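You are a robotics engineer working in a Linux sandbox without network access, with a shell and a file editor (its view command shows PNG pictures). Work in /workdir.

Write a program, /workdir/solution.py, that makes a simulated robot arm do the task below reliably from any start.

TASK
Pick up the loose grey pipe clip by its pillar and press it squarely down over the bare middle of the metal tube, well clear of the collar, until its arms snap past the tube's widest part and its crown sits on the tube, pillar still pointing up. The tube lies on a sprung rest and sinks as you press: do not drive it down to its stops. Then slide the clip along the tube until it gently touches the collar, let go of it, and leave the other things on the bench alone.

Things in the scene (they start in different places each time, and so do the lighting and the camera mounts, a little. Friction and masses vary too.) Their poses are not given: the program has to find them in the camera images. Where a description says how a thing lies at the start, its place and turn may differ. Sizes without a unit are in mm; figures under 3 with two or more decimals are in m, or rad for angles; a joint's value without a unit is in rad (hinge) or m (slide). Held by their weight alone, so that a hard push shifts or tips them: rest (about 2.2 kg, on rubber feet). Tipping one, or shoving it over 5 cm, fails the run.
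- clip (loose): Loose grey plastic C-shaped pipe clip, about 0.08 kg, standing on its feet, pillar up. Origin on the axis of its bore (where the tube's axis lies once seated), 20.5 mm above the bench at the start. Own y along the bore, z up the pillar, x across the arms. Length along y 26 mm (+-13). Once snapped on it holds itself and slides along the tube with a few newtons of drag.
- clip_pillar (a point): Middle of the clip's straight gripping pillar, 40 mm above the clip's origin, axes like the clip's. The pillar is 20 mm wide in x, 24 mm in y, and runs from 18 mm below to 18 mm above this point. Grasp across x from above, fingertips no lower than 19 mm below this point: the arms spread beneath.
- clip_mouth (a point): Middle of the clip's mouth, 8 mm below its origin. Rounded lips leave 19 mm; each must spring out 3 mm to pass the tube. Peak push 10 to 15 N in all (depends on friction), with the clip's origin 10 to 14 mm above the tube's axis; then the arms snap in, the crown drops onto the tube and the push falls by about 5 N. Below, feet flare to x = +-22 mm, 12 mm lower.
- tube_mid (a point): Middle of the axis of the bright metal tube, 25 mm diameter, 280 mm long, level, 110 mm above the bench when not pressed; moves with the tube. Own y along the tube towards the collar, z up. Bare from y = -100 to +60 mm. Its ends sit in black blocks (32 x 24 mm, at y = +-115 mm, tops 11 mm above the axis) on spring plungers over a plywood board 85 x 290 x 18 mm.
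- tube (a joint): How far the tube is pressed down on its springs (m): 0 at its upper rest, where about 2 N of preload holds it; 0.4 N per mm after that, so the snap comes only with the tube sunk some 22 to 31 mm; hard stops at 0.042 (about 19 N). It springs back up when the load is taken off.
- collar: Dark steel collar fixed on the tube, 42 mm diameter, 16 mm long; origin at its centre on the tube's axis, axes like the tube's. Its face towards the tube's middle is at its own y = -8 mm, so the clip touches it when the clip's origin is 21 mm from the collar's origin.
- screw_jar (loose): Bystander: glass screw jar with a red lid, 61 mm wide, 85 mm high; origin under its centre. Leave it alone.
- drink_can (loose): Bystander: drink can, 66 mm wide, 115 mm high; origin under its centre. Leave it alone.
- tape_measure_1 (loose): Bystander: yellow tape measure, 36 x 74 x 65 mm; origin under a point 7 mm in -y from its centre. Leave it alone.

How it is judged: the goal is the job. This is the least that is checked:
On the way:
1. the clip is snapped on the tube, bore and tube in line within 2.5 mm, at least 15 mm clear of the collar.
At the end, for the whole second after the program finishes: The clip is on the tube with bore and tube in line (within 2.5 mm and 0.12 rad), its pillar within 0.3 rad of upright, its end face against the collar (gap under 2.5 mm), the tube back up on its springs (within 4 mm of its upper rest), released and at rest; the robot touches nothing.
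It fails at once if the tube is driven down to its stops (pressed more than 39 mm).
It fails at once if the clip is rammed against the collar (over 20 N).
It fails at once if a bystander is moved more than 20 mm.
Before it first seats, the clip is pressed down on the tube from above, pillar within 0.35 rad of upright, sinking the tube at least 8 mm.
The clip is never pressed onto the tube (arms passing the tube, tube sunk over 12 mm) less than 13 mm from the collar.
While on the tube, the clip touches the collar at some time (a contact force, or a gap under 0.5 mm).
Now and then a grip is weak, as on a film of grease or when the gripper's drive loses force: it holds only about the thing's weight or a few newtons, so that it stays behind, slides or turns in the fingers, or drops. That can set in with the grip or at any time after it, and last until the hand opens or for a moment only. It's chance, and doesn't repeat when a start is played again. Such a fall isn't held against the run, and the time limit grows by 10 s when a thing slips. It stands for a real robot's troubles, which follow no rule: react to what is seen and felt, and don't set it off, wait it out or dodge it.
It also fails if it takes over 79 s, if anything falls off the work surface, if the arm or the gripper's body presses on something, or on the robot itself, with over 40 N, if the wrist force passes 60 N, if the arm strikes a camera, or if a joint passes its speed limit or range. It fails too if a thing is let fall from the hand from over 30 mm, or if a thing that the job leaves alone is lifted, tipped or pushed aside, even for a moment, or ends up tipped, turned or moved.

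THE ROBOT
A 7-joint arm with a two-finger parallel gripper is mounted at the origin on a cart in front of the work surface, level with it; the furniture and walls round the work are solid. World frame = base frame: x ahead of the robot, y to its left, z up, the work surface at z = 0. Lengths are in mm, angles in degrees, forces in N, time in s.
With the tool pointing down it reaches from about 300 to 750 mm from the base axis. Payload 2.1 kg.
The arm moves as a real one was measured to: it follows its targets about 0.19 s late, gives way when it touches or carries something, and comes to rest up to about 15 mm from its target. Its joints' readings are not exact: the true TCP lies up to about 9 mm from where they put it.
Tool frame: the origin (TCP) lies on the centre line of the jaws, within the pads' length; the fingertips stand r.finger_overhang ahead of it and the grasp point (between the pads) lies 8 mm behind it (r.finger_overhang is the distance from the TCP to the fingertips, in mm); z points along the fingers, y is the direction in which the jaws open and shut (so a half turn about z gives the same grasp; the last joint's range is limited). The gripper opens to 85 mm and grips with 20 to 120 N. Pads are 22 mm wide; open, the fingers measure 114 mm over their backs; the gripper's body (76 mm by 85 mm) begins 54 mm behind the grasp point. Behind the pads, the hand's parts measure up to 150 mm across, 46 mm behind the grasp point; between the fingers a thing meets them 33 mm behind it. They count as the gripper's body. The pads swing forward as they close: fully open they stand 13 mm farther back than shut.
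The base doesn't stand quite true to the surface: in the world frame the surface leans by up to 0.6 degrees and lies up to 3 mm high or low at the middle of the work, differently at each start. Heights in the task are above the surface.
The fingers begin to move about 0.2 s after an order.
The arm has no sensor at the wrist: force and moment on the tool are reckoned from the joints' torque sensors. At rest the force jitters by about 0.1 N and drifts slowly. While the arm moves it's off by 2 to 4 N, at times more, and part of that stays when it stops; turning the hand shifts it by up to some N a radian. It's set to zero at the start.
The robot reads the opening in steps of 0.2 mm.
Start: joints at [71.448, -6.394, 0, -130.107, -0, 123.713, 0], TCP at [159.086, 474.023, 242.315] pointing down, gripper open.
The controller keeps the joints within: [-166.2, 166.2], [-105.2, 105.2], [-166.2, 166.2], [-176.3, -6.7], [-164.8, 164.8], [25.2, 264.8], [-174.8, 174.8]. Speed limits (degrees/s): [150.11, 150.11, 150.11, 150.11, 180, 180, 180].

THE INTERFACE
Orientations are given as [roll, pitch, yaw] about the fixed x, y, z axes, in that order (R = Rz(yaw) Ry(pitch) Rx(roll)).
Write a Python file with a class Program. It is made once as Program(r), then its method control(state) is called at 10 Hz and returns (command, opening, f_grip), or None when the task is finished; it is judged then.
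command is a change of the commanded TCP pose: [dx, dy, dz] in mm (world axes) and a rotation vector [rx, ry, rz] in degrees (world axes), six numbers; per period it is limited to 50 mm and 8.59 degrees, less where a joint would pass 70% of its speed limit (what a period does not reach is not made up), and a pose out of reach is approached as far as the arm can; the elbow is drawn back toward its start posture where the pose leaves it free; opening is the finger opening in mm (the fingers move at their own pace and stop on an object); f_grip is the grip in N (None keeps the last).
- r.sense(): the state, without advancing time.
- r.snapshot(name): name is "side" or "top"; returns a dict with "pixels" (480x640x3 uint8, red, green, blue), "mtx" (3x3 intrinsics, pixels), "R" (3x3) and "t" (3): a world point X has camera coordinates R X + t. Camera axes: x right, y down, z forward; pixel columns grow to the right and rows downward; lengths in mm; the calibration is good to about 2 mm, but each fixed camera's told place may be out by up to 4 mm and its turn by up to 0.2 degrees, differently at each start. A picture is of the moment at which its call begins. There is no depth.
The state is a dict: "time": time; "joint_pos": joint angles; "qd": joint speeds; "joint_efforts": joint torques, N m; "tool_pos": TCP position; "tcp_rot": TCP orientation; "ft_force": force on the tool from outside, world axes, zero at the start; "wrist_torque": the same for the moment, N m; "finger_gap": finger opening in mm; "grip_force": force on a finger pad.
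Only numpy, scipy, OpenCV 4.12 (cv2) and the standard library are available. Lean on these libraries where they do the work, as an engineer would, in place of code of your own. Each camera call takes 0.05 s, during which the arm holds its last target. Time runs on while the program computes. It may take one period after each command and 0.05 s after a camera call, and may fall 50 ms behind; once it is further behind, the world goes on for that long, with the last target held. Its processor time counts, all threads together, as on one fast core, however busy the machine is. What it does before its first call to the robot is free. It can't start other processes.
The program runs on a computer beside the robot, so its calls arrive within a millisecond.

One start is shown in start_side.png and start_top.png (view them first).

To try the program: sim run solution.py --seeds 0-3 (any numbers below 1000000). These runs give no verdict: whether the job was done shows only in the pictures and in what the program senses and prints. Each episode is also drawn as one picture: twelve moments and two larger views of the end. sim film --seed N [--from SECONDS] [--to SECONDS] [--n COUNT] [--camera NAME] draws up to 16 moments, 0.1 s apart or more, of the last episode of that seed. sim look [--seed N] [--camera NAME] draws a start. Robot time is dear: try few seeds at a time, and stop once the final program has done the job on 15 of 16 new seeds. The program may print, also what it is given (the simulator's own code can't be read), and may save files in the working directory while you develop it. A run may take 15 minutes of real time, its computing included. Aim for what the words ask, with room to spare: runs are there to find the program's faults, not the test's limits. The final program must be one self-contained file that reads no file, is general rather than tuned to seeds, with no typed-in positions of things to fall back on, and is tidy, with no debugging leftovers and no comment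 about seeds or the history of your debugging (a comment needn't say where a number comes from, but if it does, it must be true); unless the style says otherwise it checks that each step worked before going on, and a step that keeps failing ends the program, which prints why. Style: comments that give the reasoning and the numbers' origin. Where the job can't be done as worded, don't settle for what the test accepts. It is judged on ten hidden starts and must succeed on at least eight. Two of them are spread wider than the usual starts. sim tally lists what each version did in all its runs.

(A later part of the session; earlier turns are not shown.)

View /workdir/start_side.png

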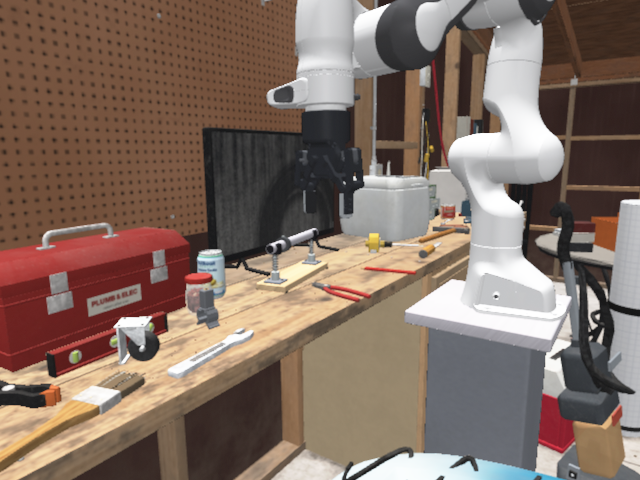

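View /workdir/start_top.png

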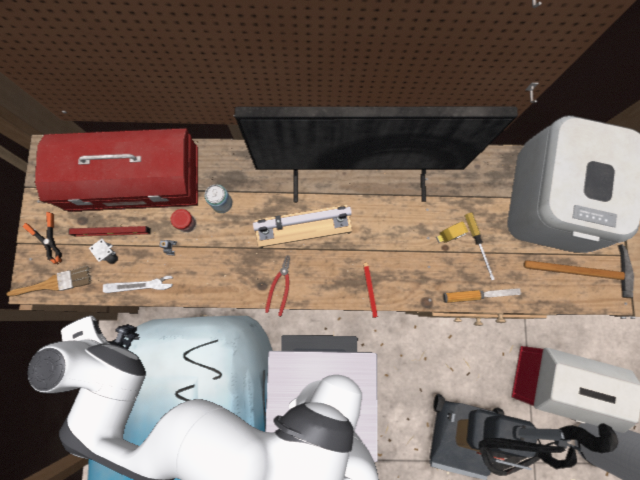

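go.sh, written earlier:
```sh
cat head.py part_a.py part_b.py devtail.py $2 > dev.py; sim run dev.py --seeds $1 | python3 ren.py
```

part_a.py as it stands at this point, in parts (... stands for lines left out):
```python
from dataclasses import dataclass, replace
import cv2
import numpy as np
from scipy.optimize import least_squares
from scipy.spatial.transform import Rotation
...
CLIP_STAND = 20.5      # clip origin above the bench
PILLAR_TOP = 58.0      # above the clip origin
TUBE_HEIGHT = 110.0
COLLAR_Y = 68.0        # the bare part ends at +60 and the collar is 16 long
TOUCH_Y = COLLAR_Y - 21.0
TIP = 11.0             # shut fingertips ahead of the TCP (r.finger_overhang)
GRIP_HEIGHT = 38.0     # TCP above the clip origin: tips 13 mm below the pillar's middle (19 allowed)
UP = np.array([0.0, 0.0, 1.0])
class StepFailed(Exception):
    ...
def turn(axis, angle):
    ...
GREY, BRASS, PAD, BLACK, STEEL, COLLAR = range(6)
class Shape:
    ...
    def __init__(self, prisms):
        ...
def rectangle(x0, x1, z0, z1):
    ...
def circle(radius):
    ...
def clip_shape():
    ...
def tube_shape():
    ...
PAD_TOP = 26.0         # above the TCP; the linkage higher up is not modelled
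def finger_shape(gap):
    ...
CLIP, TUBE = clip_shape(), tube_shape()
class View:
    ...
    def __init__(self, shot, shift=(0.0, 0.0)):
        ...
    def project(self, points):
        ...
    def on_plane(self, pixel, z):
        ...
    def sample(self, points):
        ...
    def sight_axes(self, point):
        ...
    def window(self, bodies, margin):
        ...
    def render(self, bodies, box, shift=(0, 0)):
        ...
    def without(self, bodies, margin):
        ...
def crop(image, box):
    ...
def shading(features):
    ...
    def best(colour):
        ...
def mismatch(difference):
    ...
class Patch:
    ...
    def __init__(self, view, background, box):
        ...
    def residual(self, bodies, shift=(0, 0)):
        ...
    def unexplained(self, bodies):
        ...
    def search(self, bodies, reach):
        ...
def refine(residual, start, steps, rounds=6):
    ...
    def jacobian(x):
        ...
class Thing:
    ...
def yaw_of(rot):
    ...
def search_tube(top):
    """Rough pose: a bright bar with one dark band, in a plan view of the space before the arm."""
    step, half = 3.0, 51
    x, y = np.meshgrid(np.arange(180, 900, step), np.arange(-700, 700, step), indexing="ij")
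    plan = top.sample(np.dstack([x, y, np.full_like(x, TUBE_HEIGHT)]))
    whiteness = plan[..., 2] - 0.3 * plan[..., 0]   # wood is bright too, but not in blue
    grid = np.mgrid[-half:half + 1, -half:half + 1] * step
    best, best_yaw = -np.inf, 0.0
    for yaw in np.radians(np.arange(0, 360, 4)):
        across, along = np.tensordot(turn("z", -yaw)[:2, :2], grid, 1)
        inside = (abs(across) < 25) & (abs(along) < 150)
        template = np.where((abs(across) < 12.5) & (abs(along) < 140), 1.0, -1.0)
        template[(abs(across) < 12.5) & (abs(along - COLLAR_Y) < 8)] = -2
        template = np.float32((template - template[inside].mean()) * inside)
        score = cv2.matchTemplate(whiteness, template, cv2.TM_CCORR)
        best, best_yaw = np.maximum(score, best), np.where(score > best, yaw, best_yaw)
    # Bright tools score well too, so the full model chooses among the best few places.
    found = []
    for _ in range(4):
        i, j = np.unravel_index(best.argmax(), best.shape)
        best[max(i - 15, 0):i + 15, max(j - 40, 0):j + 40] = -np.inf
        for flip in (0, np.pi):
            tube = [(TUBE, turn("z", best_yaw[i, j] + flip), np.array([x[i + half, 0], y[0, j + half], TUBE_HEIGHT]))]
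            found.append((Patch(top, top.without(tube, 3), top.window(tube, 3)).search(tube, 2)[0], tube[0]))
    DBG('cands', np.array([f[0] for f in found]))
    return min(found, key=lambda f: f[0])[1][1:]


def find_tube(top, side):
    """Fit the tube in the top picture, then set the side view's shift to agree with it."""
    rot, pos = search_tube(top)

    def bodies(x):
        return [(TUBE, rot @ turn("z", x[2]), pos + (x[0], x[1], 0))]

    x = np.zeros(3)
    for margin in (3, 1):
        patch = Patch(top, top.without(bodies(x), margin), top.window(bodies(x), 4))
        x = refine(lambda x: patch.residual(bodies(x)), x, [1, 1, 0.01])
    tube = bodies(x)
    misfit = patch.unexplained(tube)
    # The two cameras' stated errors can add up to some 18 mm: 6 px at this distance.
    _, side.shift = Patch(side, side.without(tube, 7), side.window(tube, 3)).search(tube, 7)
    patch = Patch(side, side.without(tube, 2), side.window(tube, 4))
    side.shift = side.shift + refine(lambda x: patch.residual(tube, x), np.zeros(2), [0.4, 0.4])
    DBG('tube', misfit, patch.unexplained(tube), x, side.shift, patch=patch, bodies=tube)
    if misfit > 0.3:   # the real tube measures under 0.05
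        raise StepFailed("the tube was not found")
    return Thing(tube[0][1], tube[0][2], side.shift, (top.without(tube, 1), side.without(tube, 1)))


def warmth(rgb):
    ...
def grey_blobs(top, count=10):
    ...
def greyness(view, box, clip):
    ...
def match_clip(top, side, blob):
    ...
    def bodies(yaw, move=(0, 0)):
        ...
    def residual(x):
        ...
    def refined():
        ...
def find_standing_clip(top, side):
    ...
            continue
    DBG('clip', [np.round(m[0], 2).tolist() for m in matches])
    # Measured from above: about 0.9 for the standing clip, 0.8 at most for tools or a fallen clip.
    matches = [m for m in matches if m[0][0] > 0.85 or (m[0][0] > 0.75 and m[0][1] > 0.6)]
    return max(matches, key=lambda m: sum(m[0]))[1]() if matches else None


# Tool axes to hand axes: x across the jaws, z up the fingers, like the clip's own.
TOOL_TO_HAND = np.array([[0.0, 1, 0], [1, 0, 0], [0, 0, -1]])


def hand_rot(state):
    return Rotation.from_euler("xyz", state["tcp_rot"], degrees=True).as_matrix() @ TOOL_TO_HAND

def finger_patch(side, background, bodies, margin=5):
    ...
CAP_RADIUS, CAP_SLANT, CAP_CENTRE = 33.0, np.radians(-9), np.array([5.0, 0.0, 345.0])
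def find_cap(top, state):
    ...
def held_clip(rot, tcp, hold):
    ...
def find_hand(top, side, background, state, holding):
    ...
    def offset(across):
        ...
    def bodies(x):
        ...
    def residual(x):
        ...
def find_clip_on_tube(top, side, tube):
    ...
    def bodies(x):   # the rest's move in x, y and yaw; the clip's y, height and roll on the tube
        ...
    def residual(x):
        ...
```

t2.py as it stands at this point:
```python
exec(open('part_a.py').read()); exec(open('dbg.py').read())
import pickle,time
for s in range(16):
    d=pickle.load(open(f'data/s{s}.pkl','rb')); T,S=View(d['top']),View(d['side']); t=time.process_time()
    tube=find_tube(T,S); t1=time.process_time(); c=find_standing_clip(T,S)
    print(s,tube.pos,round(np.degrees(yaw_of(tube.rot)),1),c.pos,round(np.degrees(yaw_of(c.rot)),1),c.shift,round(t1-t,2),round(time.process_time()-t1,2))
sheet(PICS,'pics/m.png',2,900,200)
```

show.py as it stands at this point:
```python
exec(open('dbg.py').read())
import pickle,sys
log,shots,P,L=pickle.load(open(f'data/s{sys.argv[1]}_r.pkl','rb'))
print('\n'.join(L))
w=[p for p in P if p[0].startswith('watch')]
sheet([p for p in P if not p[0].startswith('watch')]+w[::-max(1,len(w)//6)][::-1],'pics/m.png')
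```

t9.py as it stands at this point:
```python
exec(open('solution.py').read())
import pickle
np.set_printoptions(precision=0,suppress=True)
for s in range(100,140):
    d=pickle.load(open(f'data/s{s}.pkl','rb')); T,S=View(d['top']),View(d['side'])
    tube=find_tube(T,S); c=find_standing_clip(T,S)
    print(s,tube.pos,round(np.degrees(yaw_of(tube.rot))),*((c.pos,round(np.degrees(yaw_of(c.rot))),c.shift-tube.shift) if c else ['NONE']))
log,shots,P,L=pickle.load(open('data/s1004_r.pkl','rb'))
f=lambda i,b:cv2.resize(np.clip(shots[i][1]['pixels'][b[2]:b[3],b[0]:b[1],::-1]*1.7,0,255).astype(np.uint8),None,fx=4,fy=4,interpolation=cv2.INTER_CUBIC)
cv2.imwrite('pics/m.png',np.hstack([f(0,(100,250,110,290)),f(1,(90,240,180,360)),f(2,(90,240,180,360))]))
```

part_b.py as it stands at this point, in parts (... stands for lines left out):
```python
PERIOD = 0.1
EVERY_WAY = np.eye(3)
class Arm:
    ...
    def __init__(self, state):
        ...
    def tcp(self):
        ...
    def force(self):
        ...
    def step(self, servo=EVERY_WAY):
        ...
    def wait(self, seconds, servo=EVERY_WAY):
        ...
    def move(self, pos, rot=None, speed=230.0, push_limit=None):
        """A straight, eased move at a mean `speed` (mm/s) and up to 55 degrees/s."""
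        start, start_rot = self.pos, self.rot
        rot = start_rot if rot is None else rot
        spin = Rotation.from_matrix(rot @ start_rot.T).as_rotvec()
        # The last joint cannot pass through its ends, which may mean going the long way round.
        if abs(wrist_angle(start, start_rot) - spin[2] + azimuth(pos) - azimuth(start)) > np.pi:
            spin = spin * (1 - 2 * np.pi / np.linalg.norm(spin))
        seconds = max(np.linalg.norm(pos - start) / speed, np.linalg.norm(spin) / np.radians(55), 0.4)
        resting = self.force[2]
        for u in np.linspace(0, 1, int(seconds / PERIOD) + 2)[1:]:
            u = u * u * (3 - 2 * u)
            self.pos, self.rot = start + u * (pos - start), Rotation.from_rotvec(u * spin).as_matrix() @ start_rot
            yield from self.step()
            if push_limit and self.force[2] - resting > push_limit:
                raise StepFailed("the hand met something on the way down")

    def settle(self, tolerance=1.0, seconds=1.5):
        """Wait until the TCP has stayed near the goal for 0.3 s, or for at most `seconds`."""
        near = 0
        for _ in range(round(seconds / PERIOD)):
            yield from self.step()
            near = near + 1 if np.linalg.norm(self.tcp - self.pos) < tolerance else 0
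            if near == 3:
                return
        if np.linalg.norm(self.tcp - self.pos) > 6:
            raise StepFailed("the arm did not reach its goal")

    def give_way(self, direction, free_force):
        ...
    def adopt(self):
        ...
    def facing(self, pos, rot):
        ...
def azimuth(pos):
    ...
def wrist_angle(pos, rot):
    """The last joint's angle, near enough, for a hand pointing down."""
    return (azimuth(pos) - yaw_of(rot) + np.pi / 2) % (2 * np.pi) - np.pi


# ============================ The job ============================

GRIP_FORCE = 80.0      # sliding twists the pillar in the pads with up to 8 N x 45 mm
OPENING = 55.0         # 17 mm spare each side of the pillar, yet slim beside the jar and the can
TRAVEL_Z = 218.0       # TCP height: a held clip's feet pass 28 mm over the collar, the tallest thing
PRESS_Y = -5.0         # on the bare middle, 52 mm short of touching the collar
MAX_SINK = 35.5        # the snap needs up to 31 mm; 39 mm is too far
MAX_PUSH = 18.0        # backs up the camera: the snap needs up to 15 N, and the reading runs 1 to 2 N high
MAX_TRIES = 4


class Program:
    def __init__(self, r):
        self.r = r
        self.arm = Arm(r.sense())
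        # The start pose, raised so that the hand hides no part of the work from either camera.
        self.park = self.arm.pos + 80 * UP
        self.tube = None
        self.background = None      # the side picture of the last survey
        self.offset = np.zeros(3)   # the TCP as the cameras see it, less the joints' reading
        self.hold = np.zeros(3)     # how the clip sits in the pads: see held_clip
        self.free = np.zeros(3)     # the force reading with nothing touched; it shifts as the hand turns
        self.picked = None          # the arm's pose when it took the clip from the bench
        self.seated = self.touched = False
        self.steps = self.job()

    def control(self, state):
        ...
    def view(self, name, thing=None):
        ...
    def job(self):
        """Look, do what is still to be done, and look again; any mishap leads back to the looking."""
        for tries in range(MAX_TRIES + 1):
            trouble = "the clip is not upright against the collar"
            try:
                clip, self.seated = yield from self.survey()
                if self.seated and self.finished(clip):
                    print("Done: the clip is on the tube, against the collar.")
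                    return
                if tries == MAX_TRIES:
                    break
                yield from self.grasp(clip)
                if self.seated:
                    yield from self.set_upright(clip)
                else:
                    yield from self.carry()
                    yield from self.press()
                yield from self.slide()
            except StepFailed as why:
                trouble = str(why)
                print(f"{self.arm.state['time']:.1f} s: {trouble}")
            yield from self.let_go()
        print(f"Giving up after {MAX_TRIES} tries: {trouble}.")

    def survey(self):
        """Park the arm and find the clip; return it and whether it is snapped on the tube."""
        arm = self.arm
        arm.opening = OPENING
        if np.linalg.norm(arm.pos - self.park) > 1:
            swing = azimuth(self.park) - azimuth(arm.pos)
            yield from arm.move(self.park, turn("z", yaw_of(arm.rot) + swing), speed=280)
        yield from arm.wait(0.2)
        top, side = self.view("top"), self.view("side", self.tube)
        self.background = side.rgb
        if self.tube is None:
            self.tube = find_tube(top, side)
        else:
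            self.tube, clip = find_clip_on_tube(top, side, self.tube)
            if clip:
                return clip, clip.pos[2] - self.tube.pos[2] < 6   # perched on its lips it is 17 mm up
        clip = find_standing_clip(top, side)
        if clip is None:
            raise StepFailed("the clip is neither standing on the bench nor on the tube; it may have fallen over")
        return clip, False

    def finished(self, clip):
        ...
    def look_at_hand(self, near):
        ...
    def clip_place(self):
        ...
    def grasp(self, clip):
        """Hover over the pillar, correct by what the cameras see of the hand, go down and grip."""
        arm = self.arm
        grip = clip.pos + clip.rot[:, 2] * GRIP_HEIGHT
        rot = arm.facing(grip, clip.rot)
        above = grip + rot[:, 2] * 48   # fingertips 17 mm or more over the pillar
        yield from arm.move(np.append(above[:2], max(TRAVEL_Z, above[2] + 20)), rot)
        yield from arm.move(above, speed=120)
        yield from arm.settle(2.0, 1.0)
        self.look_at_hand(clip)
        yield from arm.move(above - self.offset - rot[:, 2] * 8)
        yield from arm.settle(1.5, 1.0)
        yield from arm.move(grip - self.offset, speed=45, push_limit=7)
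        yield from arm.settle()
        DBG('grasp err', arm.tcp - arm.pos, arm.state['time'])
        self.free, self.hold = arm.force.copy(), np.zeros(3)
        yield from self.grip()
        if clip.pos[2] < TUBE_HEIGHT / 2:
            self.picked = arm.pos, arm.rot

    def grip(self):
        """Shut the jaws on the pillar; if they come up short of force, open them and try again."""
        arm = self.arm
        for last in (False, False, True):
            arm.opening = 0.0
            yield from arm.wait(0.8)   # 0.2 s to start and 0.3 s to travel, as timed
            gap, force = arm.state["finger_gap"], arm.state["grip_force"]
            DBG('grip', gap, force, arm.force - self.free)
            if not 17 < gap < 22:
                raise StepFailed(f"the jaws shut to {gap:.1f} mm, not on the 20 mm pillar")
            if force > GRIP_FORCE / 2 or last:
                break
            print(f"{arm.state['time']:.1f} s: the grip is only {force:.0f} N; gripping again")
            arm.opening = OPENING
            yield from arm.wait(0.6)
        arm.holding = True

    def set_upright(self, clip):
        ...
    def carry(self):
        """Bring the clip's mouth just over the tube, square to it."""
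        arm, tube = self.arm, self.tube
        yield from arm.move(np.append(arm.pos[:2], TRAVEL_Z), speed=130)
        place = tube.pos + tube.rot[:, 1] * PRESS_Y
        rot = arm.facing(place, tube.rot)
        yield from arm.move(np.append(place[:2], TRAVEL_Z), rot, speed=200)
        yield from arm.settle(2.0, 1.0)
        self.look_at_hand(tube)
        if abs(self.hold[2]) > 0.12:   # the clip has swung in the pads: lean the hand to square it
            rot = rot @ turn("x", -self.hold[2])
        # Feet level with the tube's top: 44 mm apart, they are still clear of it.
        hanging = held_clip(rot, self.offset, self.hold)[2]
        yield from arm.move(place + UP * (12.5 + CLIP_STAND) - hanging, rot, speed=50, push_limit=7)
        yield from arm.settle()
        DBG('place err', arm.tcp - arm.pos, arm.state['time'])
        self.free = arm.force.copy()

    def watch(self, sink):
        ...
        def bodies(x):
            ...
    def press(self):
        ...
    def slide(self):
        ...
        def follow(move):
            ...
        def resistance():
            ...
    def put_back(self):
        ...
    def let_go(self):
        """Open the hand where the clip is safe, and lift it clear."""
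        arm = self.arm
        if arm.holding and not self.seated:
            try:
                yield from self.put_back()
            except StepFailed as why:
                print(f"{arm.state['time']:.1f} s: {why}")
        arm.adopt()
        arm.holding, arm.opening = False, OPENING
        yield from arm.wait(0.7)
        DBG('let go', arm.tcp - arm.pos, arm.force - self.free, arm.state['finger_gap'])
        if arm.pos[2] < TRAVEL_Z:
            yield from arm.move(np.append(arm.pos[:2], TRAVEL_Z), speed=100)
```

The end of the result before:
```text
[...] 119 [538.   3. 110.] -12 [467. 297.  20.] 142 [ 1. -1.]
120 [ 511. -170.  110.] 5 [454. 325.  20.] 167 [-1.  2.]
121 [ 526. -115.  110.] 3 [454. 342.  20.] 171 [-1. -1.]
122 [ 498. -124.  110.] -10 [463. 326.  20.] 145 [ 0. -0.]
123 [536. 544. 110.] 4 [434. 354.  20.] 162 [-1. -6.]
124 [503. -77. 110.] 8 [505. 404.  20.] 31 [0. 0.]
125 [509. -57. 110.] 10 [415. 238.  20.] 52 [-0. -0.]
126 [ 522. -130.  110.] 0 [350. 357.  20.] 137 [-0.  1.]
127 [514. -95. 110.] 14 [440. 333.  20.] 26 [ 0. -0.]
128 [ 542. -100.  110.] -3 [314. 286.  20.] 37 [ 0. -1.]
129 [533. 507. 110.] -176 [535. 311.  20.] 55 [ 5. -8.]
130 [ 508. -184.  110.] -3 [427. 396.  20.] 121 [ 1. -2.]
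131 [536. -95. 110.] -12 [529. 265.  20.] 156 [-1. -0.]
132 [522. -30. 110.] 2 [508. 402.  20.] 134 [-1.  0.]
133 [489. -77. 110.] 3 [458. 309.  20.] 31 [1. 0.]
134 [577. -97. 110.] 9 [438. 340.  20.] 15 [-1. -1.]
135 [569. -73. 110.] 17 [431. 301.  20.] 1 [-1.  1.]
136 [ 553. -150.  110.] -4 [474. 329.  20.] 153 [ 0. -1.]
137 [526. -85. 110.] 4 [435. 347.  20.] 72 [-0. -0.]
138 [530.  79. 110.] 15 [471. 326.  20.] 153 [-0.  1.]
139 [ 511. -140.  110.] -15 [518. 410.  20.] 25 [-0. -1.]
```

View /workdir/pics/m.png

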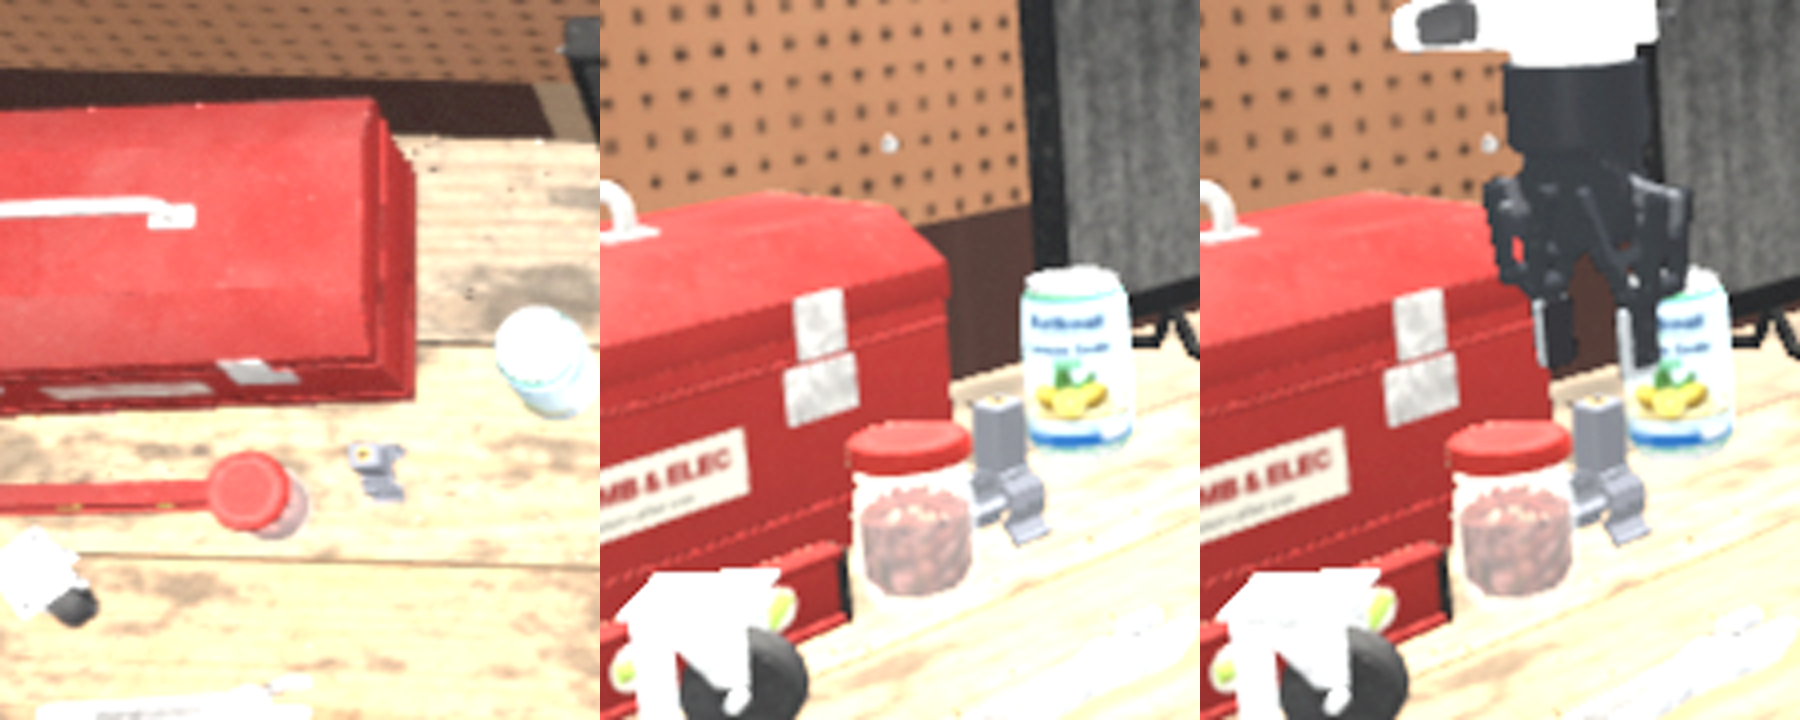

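```bash
cd /workdir; python3 - <<'E'
s=open('part_a.py').read()
s=s.replace("# Tool axes to hand axes",'''def room_beside(top, clip):
    """Free distance from the clip to anything tall, along its -x and +x, where the hand is widest.

    A place is taken if the top camera sees no wood there at any height up to the finger linkage.
    """
    x, y = np.meshgrid(np.arange(-100, 101.0), np.arange(-24, 25.0))
    ground = np.dstack([x, y, np.full_like(x, -CLIP_STAND)]) @ clip.rot.T + clip.pos
    warm = np.array([warmth(top.sample(ground + UP * z)) for z in (0, 30, 60, 90)])
    wood = np.median(warm[0][(warm[0] > 0.1) & (abs(x) < 45)])
    taken = np.all(abs(warm - wood) > 0.45 * wood, axis=0)
    taken = cv2.morphologyEx(np.uint8(taken), cv2.MORPH_OPEN, np.ones((4, 4))) > 0
    return np.array([np.min(side * x[taken & (side * x > 30)], initial=100) for side in (-1, 1)])


# Tool axes to hand axes''')
open('part_a.py','w').write(s)
E
cat > t10.py <<'E'
exec(open('head.py').read()+open('part_a.py').read()); exec(open('dbg.py').read())
import pickle
D=DBG; ims=[]
for s in (123,129):
    d=pickle.load(open(f'data/s{s}.pkl','rb')); T,S=View(d['top']),View(d['side']); find_tube(T,S)
    ims.append(cv2.resize(d['top']['pixels'][130:330,60:460,::-1],None,fx=2,fy=2))
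cv2.imwrite('pics/m.png',np.hstack(ims))
DBG=lambda *a,**k:None
log,shots,P,L=pickle.load(open('data/s1004_r.pkl','rb'))
for s in [1004]+list(range(16))+list(range(100,140)):
    d=pickle.load(open(f'data/s{s}.pkl','rb')) if s<1000 else dict(top=shots[0][1],side=shots[1][1])
    T,S=View(d['top']),View(d['side']); c=find_standing_clip(T,S); r=room_beside(T,c)
    if r.min()<100: print(s,c.pos,round(np.degrees(yaw_of(c.rot))),r)
E
OMP_NUM_THREADS=1 python3 t10.py
```

View /workdir/pics/m.png

```text
    cands [0.24 0.38 0.49 0.52 0.25 0.23 0.9  0.9 ]
    tube 0.17 0.69 [-0.88 -0.68 -0.  ] [5.61 3.33]
    cands [0.34 0.45 0.49 0.5  0.81 0.88 0.21 0.23]
    tube 0.12 0.97 [-1.02 -2.48 -0.  ] [-4.29  7.65]
1004 [523.97 404.96  20.5 ] 4 [100.  61.]
0 [514.86 390.56  20.5 ] 56 [100.  98.]
2 [460.54 343.06  20.5 ] 146 [ 77. 100.]
6 [478.48 334.    20.5 ] 166 [ 71. 100.]
10 [366.   400.16  20.5 ] 122 [100.  68.]
100 [349.12 299.03  20.5 ] 50 [ 98. 100.]
102 [567.06 244.81  20.5 ] 30 [100.  60.]
106 [528.8  271.35  20.5 ] 155 [ 68. 100.]
111 [465.37 293.03  20.5 ] 34 [100.  79.]
112 [501.65 445.81  20.5 ] 79 [100.  99.]
115 [502.95 388.44  20.5 ] 48 [100.  93.]
117 [497.97 374.04  20.5 ] 25 [100.  88.]
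120 [453.99 324.84  20.5 ] 167 [ 86. 100.]
124 [505.23 404.22  20.5 ] 31 [61. 87.]
126 [350.09 357.25  20.5 ] 138 [100.  87.]
128 [313.99 286.23  20.5 ] 37 [ 41. 100.]
131 [528.73 264.96  20.5 ] 155 [ 52. 100.]
132 [508.12 401.8   20.5 ] 134 [ 86. 100.]
136 [474.05 329.56  20.5 ] 154 [ 82. 100.]
138 [471.33 325.87  20.5 ] 152 [ 97. 100.]
139 [518.06 409.74  20.5 ] 26 [100.  69.]
```

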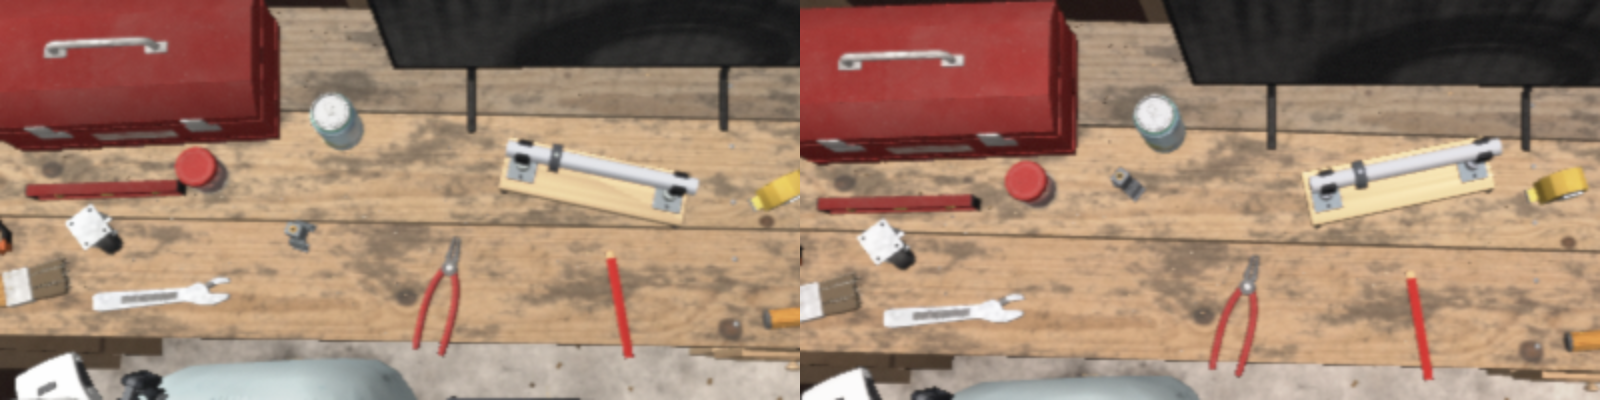

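```bash
cd /workdir; python3 - <<'E'
s=open('part_a.py').read()
s=s.replace("""    whiteness = plan[..., 2] - 0.3 * plan[..., 0]   # wood is bright too, but not in blue
""","""    # Wood is bright too, but not in blue. All darker things count as wood, or a strip
    # of bench between two of them would look like a bright bar.
    whiteness = plan[..., 2] - 0.5 * plan[..., 0]
    whiteness = np.maximum(whiteness, np.percentile(whiteness, 70))
""")
open('part_a.py','w').write(s)
E
cat > t11.py <<'E'
exec(open('head.py').read()+open('part_a.py').read()); exec(open('dbg.py').read())
import pickle
ims=[]; out=[]
DBG=lambda *a,**k:out.append(a)
for s in list(range(16))+list(range(100,140)):
    d=pickle.load(open(f'data/s{s}.pkl','rb')); T,S=View(d['top']),View(d['side']); out.clear(); t=find_tube(T,S)
    print(s,out[0][1],np.array(out[1][1:3]),t.pos[:2].round(),round(np.degrees(yaw_of(t.rot))))
    if s in(131,102,106,6,124,10,128,139):
        c=find_standing_clip(T,S); im=cv2.resize(d['top']['pixels'][...,::-1],None,fx=5,fy=5,interpolation=cv2.INTER_CUBIC); r=room_beside(T,c)
        for z,col in((-20.5,(0,255,0)),(70,(255,0,0))):
            q=T.project(np.array([(-r[0],-24,z),(-r[0],24,z),(r[1],24,z),(r[1],-24,z)])@c.rot.T+c.pos)*5+2
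            cv2.polylines(im,[q.astype(np.int32)],True,col)
        u,v=(T.project(c.pos)*5).astype(int); im=im[v-240:v+240,u-240:u+240].copy(); cv2.putText(im,f'{s} {r}',(5,25),0,.8,(0,255,255),2); ims.append(im)
cv2.imwrite('pics/m.png',np.vstack([np.hstack(ims[:4]),np.hstack(ims[4:])]))
E
OMP_NUM_THREADS=1 python3 t11.py
```

View /workdir/pics/m.png

```text
0 [0.2  0.31 0.51 0.54 0.72 0.79 0.74 0.76] [0.03 0.04] [497.  49.] -17
1 [0.22 0.35 0.51 0.53 0.63 0.65 0.77 0.67] [0.03 0.14] [504. -67.] 15
2 [0.35 0.48 0.51 0.54 0.81 0.86 0.96 0.93] [0.03 0.09] [ 512. -133.] -14
3 [0.25 0.4  0.51 0.54 0.7  0.78 0.83 0.84] [0.02 0.04] [493. -78.] 3
4 [0.17 0.32 0.55 0.57 0.95 0.97 1.04 1.05] [0.03 0.24] [538. -79.] -11
5 [0.17 0.32 0.54 0.57 0.71 0.73 0.71 0.73] [0.03 0.04] [518.  82.] -8
6 [0.11 0.27 0.51 0.53 0.78 0.81 0.75 0.74] [0.02 0.13] [502. -28.] -4
7 [0.3  0.44 0.51 0.53 0.81 0.82 0.87 0.84] [0.02 0.05] [520.  23.] -9
8 [0.33 0.43 0.52 0.54 0.59 0.58 0.66 0.64] [0.04 0.03] [522.  85.] 10
9 [0.31 0.5  0.51 0.54 0.87 0.84 0.76 0.76] [0.03 0.05] [ 509. -172.] 9
10 [0.09 0.23 0.6  0.62 0.92 0.96 0.97 0.94] [0.02 0.02] [ 543. -120.] -12
11 [0.12 0.27 0.83 0.87 0.78 0.71 0.62 0.63] [0.03 0.06] [486. -71.] -16
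12 [0.15 0.3  0.71 0.72 0.54 0.55 0.65 0.67] [0.02 0.04] [526.  85.] -11
13 [0.13 0.27 0.51 0.55 0.67 0.71 0.64 0.62] [0.02 0.03] [530.  76.] -8
14 [0.22 0.41 0.66 0.74 0.57 0.58 0.78 0.75] [0.02 0.05] [ 494. -101.] 13
15 [0.19 0.34 0.52 0.54 0.67 0.72 0.89 0.81] [0.02 0.03] [517. 125.] -16
100 [0.23 0.36 0.51 0.53 0.65 0.68 0.65 0.63] [0.03 0.04] [522.  44.] 9
101 [0.19 0.34 0.5  0.52 0.77 0.79 0.84 0.84] [0.03 0.04] [509. -90.] 3
102 [0.24 0.36 0.51 0.55 0.83 0.9  0.77 0.76] [0.02 0.21] [ 520. -109.] -7
103 [0.15 0.31 0.6  0.62 0.67 0.74 0.92 0.9 ] [0.02 0.1 ] [ 528. -106.] 12
104 [0.19 0.32 0.77 0.84 0.57 0.5  0.7  0.72] [0.03 0.03] [518.   2.] -13
105 [0.24 0.34 0.52 0.55 0.64 0.66 0.69 0.7 ] [0.05 0.05] [529. 111.] 0
106 [0.25 0.45 0.49 0.51 0.92 0.94 0.89 0.83] [0.03 0.04] [ 518. -205.] -1
107 [0.13 0.29 0.49 0.51 0.7  0.73 0.84 0.82] [0.03 0.28] [ 538. -130.] 8
108 [0.21 0.33 0.53 0.56 0.95 0.99 0.91 0.9 ] [0.03 0.11] [ 501. -104.] -5
109 [0.24 0.39 0.51 0.53 0.86 0.89 0.94 0.95] [0.02 0.07] [ 530. -105.] -6
110 [0.1  0.25 0.74 0.76 0.82 0.83 0.62 0.64] [0.02 0.07] [510. -72.] 0
111 [0.24 0.38 0.73 0.91 0.53 0.56 0.92 0.96] [0.04 0.03] [585. -99.] 5
112 [0.19 0.35 0.53 0.56 0.87 0.85 0.78 0.73] [0.02 0.05] [511.  63.] -17
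113 [0.13 0.28 0.53 0.57 0.76 0.74 0.85 0.88] [0.02 0.34] [ 545. -113.] 4
114 [0.21 0.36 0.76 0.76 0.88 0.88 0.63 0.65] [0.02 0.05] [497. -93.] 7
115 [0.19 0.32 0.51 0.53 0.63 0.66 0.79 0.77] [0.02 0.05] [523. -20.] 11
116 [0.26 0.4  0.51 0.53 0.73 0.73 0.81 0.81] [0.03 0.04] [512. -66.] 5
117 [0.23 0.37 0.5  0.52 0.89 0.96 0.83 0.82] [0.02 0.21] [ 513. -195.] -5
118 [0.36 0.48 0.54 0.57 0.66 0.64 0.67 0.62] [0.03 0.06] [546.  72.] -10
119 [0.14 0.28 0.63 0.63 0.54 0.57 0.64 0.59] [0.03 0.06] [538.   3.] -12
120 [0.28 0.43 0.86 0.89 0.55 0.58 0.89 0.88] [0.02 0.06] [ 511. -170.] 5
121 [0.27 0.41 0.51 0.54 0.75 0.76 0.95 0.93] [0.03 0.09] [ 526. -115.] 3
122 [0.32 0.45 0.77 0.77 0.84 0.83 0.62 0.64] [0.02 0.03] [ 498. -124.] -10
123 [0.24 0.38 0.5  0.53 0.92 0.98 0.9  0.9 ] [0.02 0.13] [529. -98.] -11
124 [0.17 0.32 0.5  0.54 0.67 0.69 0.71 0.69] [0.02 0.05] [503. -77.] 8
125 [0.35 0.47 0.51 0.53 0.72 0.72 0.88 0.86] [0.02 0.05] [509. -57.] 10
126 [0.15 0.3  0.53 0.55 0.82 0.88 0.81 0.79] [0.03 0.07] [ 522. -130.] -1
127 [0.37 0.5  0.51 0.53 0.67 0.72 0.73 0.71] [0.02 0.07] [514. -95.] 14
128 [0.19 0.33 0.75 0.77 0.5  0.52 0.99 0.97] [0.04 0.29] [ 542. -100.] -3
129 [0.34 0.45 0.49 0.5  0.79 0.75 0.85 0.79] [0.03 0.11] [ 555. -106.] 14
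130 [0.23 0.4  0.53 0.55 0.99 0.97 0.78 0.77] [0.03 0.05] [ 508. -184.] -3
131 [0.11 0.28 0.5  0.52 0.92 0.93 0.84 0.91] [0.02 0.07] [536. -95.] -12
132 [0.32 0.47 0.51 0.54 0.79 0.82 0.89 0.87] [0.03 0.03] [522. -30.] 2
133 [0.29 0.42 0.49 0.52 1.04 1.06 0.85 0.85] [0.03 0.07] [489. -77.] 3
134 [0.22 0.31 0.54 0.57 0.7  0.84 0.86 0.81] [0.03 0.03] [577. -97.] 9
135 [0.17 0.28 0.75 0.78 0.51 0.53 0.68 0.64] [0.03 0.06] [569. -73.] 17
136 [0.12 0.26 0.51 0.54 0.75 0.75 0.9  0.88] [0.02 0.29] [ 553. -150.] -4
137 [0.14 0.3  0.71 0.73 0.89 0.88 0.5  0.51] [0.03 0.09] [526. -85.] 4
138 [0.21 0.33 0.51 0.54 0.74 0.77 0.75 0.69] [0.03 0.04] [530.  79.] 15
139 [0.23 0.39 0.52 0.57 0.84 0.85 0.96 0.93] [0.01 0.17] [ 511. -140.] -15
```

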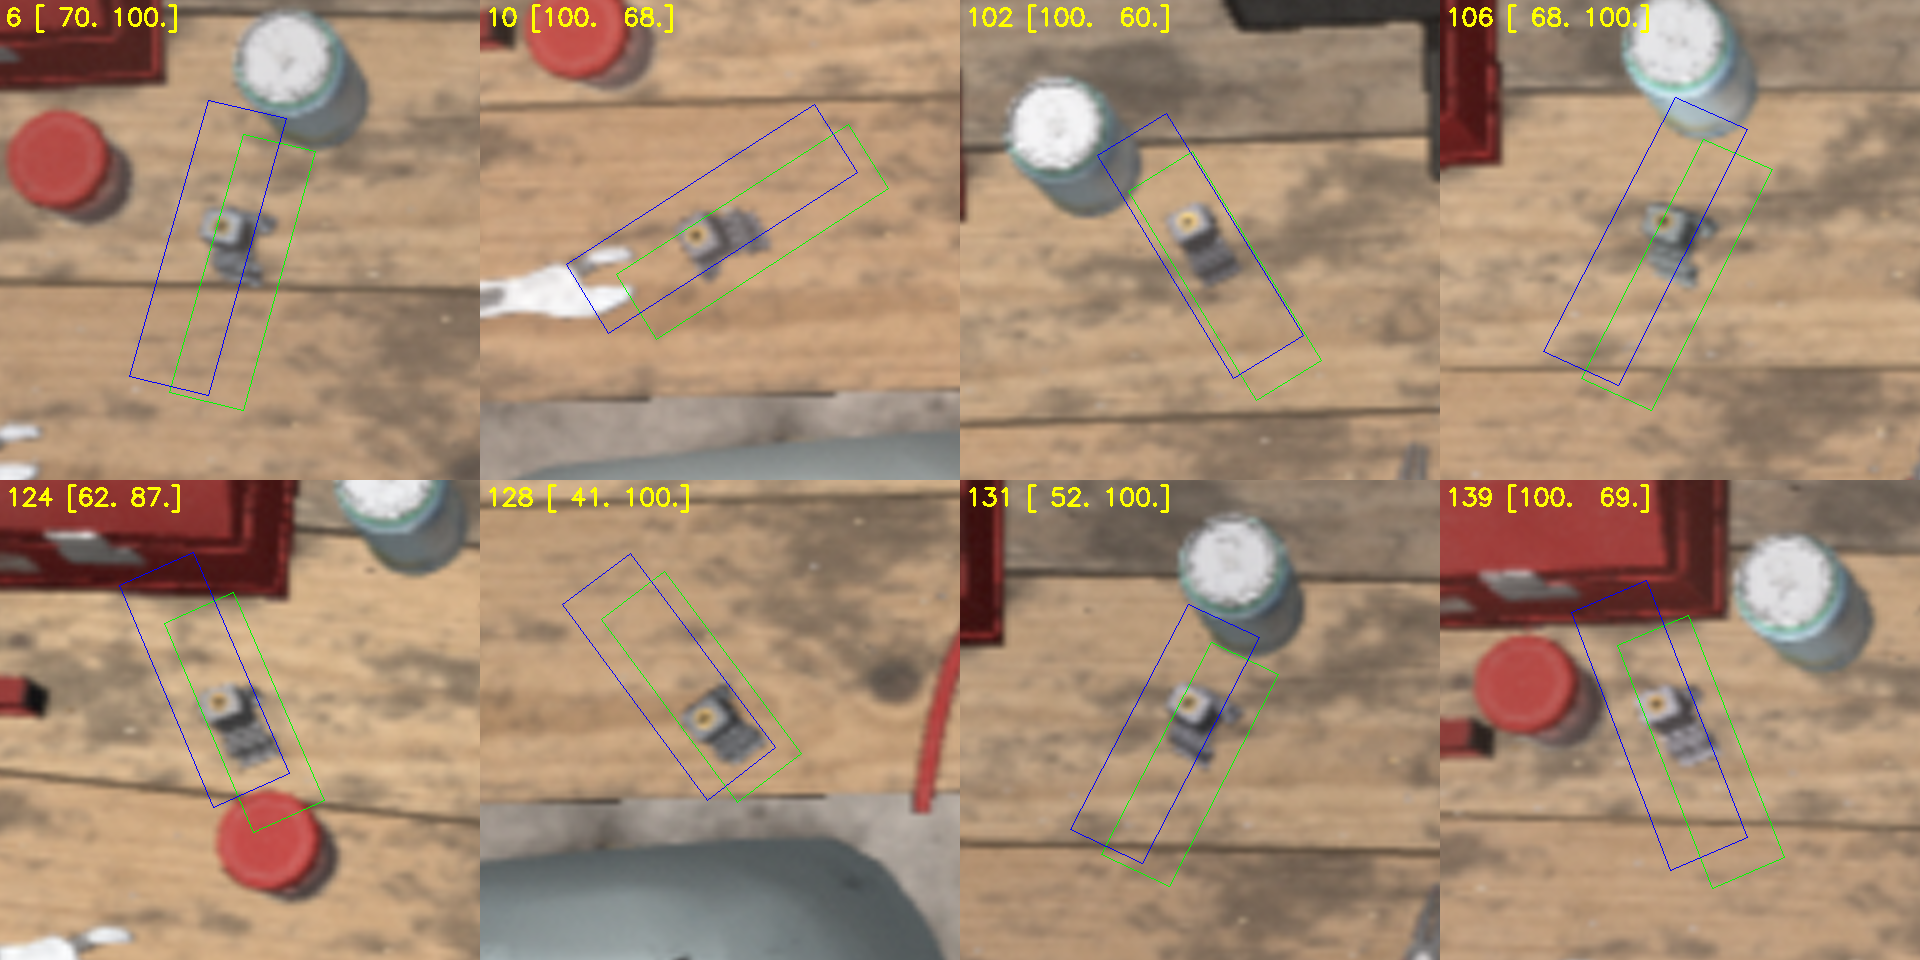

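```bash
cd /workdir; python3 - <<'E'
s=open('part_a.py').read()
s=s.replace("for z in (0, 30, 60, 90)","for z in (0, 35, 70, 105)").replace("np.arange(0, 360, 4)","np.arange(0, 360, 2.5)")
s=s.replace("    A place is taken if the top camera sees no wood there at any height up to the finger linkage.\n","    A place is taken if the top camera sees no wood through it at any height up to the finger\n    linkage. The bench's edge can count too, which only makes the grasp more careful.\n")
s=s.replace("if misfit > 0.3:   # the real tube measures under 0.05","if misfit > 0.11:   # measured: 0.05 at most for the tube, 0.12 or more for look-alikes")
open('part_a.py','w').write(s)
s=open('part_b.py').read()
s=s.replace('''        resting = self.force[2]
''','''        resting = self.force.copy()
''').replace('''            if push_limit and self.force[2] - resting > push_limit:
                raise StepFailed("the hand met something on the way down")
''','''            if push_limit and np.linalg.norm(self.force - resting) > push_limit:
                raise self.blocked("the hand met something on the way down")
''').replace('''            raise StepFailed("the arm did not reach its goal")
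''','''            raise self.blocked("the arm did not reach its goal")

    def blocked(self, why):
        """Stop pushing on whatever is in the way; return the error to raise."""
        self.adopt()
        self.bias = np.zeros(3)
        return StepFailed(why)
''')
s=s.replace('''OPENING = 55.0         # 17 mm spare each side of the pillar, yet slim beside the jar and the can
''','''OPENING = 55.0         # 17 mm spare each side of the pillar
TIGHT_OPENING = 42.0   # beside something tall: 11 mm spare, and the lower linkage 6 mm slimmer
ROOM_NEEDED = 78.0     # the linkage reaches 68 mm from the hand's axis (read off pictures), plus errors
KNUCKLE = 85.0         # height of that widest point above the TCP
MAX_LEAN = 0.24        # about half the lean at which the clip would topple off its feet
''')
s=s.replace('''        self.picked = None ''','''        self.room = None            # free distance each side of a clip on the bench
        self.opening = OPENING
        self.picked = None ''')
s=s.replace('''        arm.opening = OPENING
        if np.linalg.norm(arm.pos - self.park)''','''        arm.opening = self.opening = OPENING
        self.room = None
        if np.linalg.norm(arm.pos - self.park)''')
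s=s.replace('''        return clip, False
''','''        self.room = room_beside(top, clip)
        return clip, False
''')
a=s.index("        grip = clip.pos + clip.rot[:, 2] * GRIP_HEIGHT"); b=s.index("        yield from arm.settle()\n        DBG('grasp err'")
s=s[:a]+'''        aside, _, up = clip.rot.T
        lean = 0.0
        if self.room is not None and self.room.min() < ROOM_NEEDED:
            # Lean away from a close neighbour; the shutting pads then rock the clip into line.
            lack = np.maximum(ROOM_NEEDED - self.room, 0)
            lean = np.clip((lack[0] - lack[1]) / KNUCKLE, -MAX_LEAN, MAX_LEAN)
            arm.opening = self.opening = TIGHT_OPENING
        # At full lean, also keep 3 mm aside, and 4 mm higher to make up for the lower fingertip.
        grip = clip.pos + up * (GRIP_HEIGHT + 16 * abs(lean)) + aside * 12 * lean
        rot = arm.facing(grip, clip.rot @ turn("y", lean))
        # Fingertips 17 mm or more over the pillar; wider of a neighbour while the errors are unknown.
        hover = grip + up * 48 + aside * 30 * lean
        DBG('room', self.room, lean)
        yield from arm.move(np.append(hover[:2], max(TRAVEL_Z, hover[2] + 20)), rot)
        yield from arm.move(hover, speed=120, push_limit=10)
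        yield from arm.settle(2.0, 1.0)
        self.look_at_hand(clip)
        yield from arm.move(grip - self.offset + up * 40)
        yield from arm.settle(1.5, 1.0)
        yield from arm.move(grip - self.offset, speed=25 if lean else 45, push_limit=7)
'''+s[b:]
s=s.replace("        if clip.pos[2] < TUBE_HEIGHT / 2:\n            self.picked = arm.pos, arm.rot","        if self.room is not None:\n            self.picked = arm.pos, arm.rot")
s=s.replace("            arm.opening = OPENING\n            yield from arm.wait(0.6)","            arm.opening = self.opening\n            yield from arm.wait(0.6)").replace("arm.holding, arm.opening = False, OPENING","arm.holding, arm.opening = False, self.opening")
s=s.replace('''        for tries in range(MAX_TRIES + 1):
            trouble = "the clip is not upright against the collar"
            try:''','''        trouble = "the clip did not end upright against the collar"
        for tries in range(MAX_TRIES + 1):
            try:''').replace('print(f"Giving up after {MAX_TRIES} tries: {trouble}.")','print(f"Giving up after {MAX_TRIES} tries. Last trouble: {trouble}.")')
open('part_b.py','w').write(s)
E
sh go.sh 1004,131,102,128,139 | grep -v -e '    cap' -e printed -e 'ontube 0'; sim tally | tail -2
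```

```text
seed 1004: ran (35.38 s, 1.72 s of it while the program computed)
  peaks (forces smoothed over 0.04 s; joint_speed as a share of its limit): {'wrist_N': 12.32, 'joint_speed': 0.25}
    tube 0.02 0.03 [-1.39  1.61  0.01] [-1.8  -0.66]
    room [100.  61.] -0.2
    hand 0.04 [ 4.68 -0.89  0.    0.    0.  ] [-5.52 -1.52 -0.06] [0.12]
    grasp err [-0.28 -0.13 -0.23] 8.79
    grip 18.84 78.04 [-2.36  0.3   1.08]
    hand 0.02 [ 3.35  3.31  2.18  5.46 -0.03] [-4.88  1.32  3.75] [0.08 0.09 0.11]
    place err [ 1.06 -0.18 -0.33] 16.57
    seated 21.43 [-1.73 -5.44  1.32] [ 2.18  3.27 -0.03] [-0.96  0.03 10.83]
    touch -0.88 4.33 7.97
    let go [-5.02  4.15 -4.3 ] [-0.65 -1.31  0.43] 42.02
    ontube [-0.05 -0.14  0.   47.29  0.19  0.  ] 0.05
    Seen: the clip is on the tube, -0.3 mm from the collar, leaning 0.00 rad.
    Done: the clip is on the tube, against the collar.
    KEY 733064 t 33.6167
seed 131: ran (34.53 s, 1.48 s of it while the program computed)
  peaks (forces smoothed over 0.04 s; joint_speed as a share of its limit): {'wrist_N': 11.04, 'joint_speed': 0.28}
    tube 0.02 0.06 [-1.03  2.42  0.01] [ 0.21 -0.13]
    room [ 52. 100.] 0.24
    hand 0.07 [ 3.31 -0.85  0.    0.    0.  ] [-8.07  3.51  0.84] [0.11]
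    grasp err [-0.28  0.33 -0.77] 8.81
    grip 18.84 78.62 [ 0.1   0.75 -0.64]
    hand 0.01 [-1.24  3.53 -3.54  4.87  0.02] [-3.58  7.37  4.29] [0.06 0.08 0.09]
    place err [ 0.82  0.8  -0.35] 16.51
    seated 19.23 [-0.05 -5.92 -0.04] [-3.54  3.59  0.02] [-1.46 -0.31 10.64]
    touch 1.79 3.24 6.86
    let go [-1.89  0.44 -3.94] [-0.55  0.1   0.91] 42.02
    ontube [ 0.23 -0.21  0.   46.64 -0.23  0.01] 0.07
    Seen: the clip is on the tube, 0.4 mm from the collar, leaning 0.01 rad.
    Done: the clip is on the tube, against the collar.
    KEY 2036326 t 32.8583
seed 102: ran (35.18 s, 1.52 s of it while the program computed)
  peaks (forces smoothed over 0.04 s; joint_speed as a share of its limit): {'wrist_N': 12.35, 'joint_speed': 0.27}
    tube 0.02 0.06 [-2.1   2.52  0.01] [ 1.82 -0.25]
    room [100.  60.] -0.21
    hand 0.12 [-5.6   0.77  0.    0.    0.  ] [0.54 7.42 1.9 ] [0.19]
    grasp err [ 0.21  0.08 -0.26] 9.46
    grip 18.84 78.24 [-0.68  1.33  0.71]
    hand 0.02 [-7.12  5.89  0.63  4.26 -0.03] [2.68 8.9  6.58] [0.09 0.09 0.1 ]
    place err [ 0.24 -0.58  0.06] 16.42
    seated 22.44 [-0.8  -5.15  0.42] [ 0.63  2.78 -0.03] [-0.86  0.39 11.87]
    touch 0.15 4.36 7.9
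    let go [-2.83  2.58 -2.87] [ 0.75 -0.74  0.46] 42.02
    ontube [ 0.02 -0.14  0.   47.42  0.51  0.  ] 0.05
    Seen: the clip is on the tube, -0.4 mm from the collar, leaning 0.00 rad.
    Done: the clip is on the tube, against the collar.
    KEY 5510138 t 33.4667
seed 128: ran (34.96 s, 1.56 s of it while the program computed)
  peaks (forces smoothed over 0.04 s; joint_speed as a share of its limit): {'wrist_N': 12.71, 'joint_speed': 0.58}
    tube 0.04 0.06 [-1.44 -0.14 -0.01] [-0.85  0.89]
    room [ 41. 100.] 0.24
    hand 0.09 [ 4.   -0.82  0.    0.    0.  ] [-7.41  3.24  1.06] [0.1]
    grasp err [ 0.3   0.07 -0.33] 7.45
    grip 18.84 80.97 [ 0.06 -0.01  0.16]
    hand 0.02 [ 0.13  5.01  3.19  4.24 -0.04] [-3.77  5.29  5.76] [0.08 0.09 0.1 ]
    place err [ 1.43  0.7  -1.31] 15.59
    seated 22.6 [-1.18 -6.16  2.08] [ 3.19  0.94 -0.04] [-0.64  0.88 11.35]
    touch -0.39 4.47 8.35
    let go [-2.75  1.8  -3.  ] [ 0.99 -0.12  2.58] 42.02
    ontube [ 0.13 -0.31 -0.   47.75 -0.1  -0.  ] 0.06
    Seen: the clip is on the tube, -0.8 mm from the collar, leaning 0.00 rad.
    Done: the clip is on the tube, against the collar.
    KEY 2134933 t 33.0917
seed 139: ran (36.26 s, 1.51 s of it while the program computed)
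  peaks (forces smoothed over 0.04 s; joint_speed as a share of its limit): {'wrist_N': 13.62, 'joint_speed': 0.38}
    tube 0.01 0.02 [1.07 2.33 0.01] [0.86 0.32]
    room [100.  69.] -0.11
    hand 0.04 [-0.92 -2.11  0.    0.    0.  ] [-1.27  2.28 -1.55] [0.09]
    grasp err [0.06 0.12 0.  ] 8.81
    grip 18.84 78.74 [-0.64  1.1  -0.12]
    hand 0.03 [-5.87  3.61 -2.68  4.43  0.03] [3.96 4.7  3.83] [0.08 0.1  0.1 ]
    place err [ 0.43 -0.05  0.2 ] 16.62
    seated 25.26 [-1.29 -5.12  0.35] [-2.68  2.76  0.03] [-1.32 -0.7  13.61]
    touch 0.31 5.04 8.43
    let go [-3.04  2.68 -3.68] [-0.9   0.34  0.45] 42.02
    ontube [-0.04 -0.2  -0.   47.59 -0.35  0.  ] 0.06
    Seen: the clip is on the tube, -0.6 mm from the collar, leaning 0.00 rad.
    Done: the clip is on the tube, against the collar.
    KEY 724984 t 34.5167
seed 102 drawn, picture: /workdir/pics/film_97_102.png
seed 128 drawn, picture: /workdir/pics/film_97_128.png
seed 131 drawn, picture: /workdir/pics/film_97_131.png
seed 139 drawn, picture: /workdir/pics/film_97_139.png
seed 1004 drawn, picture: /workdir/pics/film_97_1004.png
5 run
version 15, dev.py: 1 runs, on seeds 1004; peak wrist force 25 N, highest fall 0 mm, largest shift of a thing to be left alone 0 mm
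version 16, dev.py: 5 runs, on seeds 102,128,131,139,1004; peak wrist force 14 N, highest fall 0 mm, largest shift of a thing to be left alone 0 mm
```

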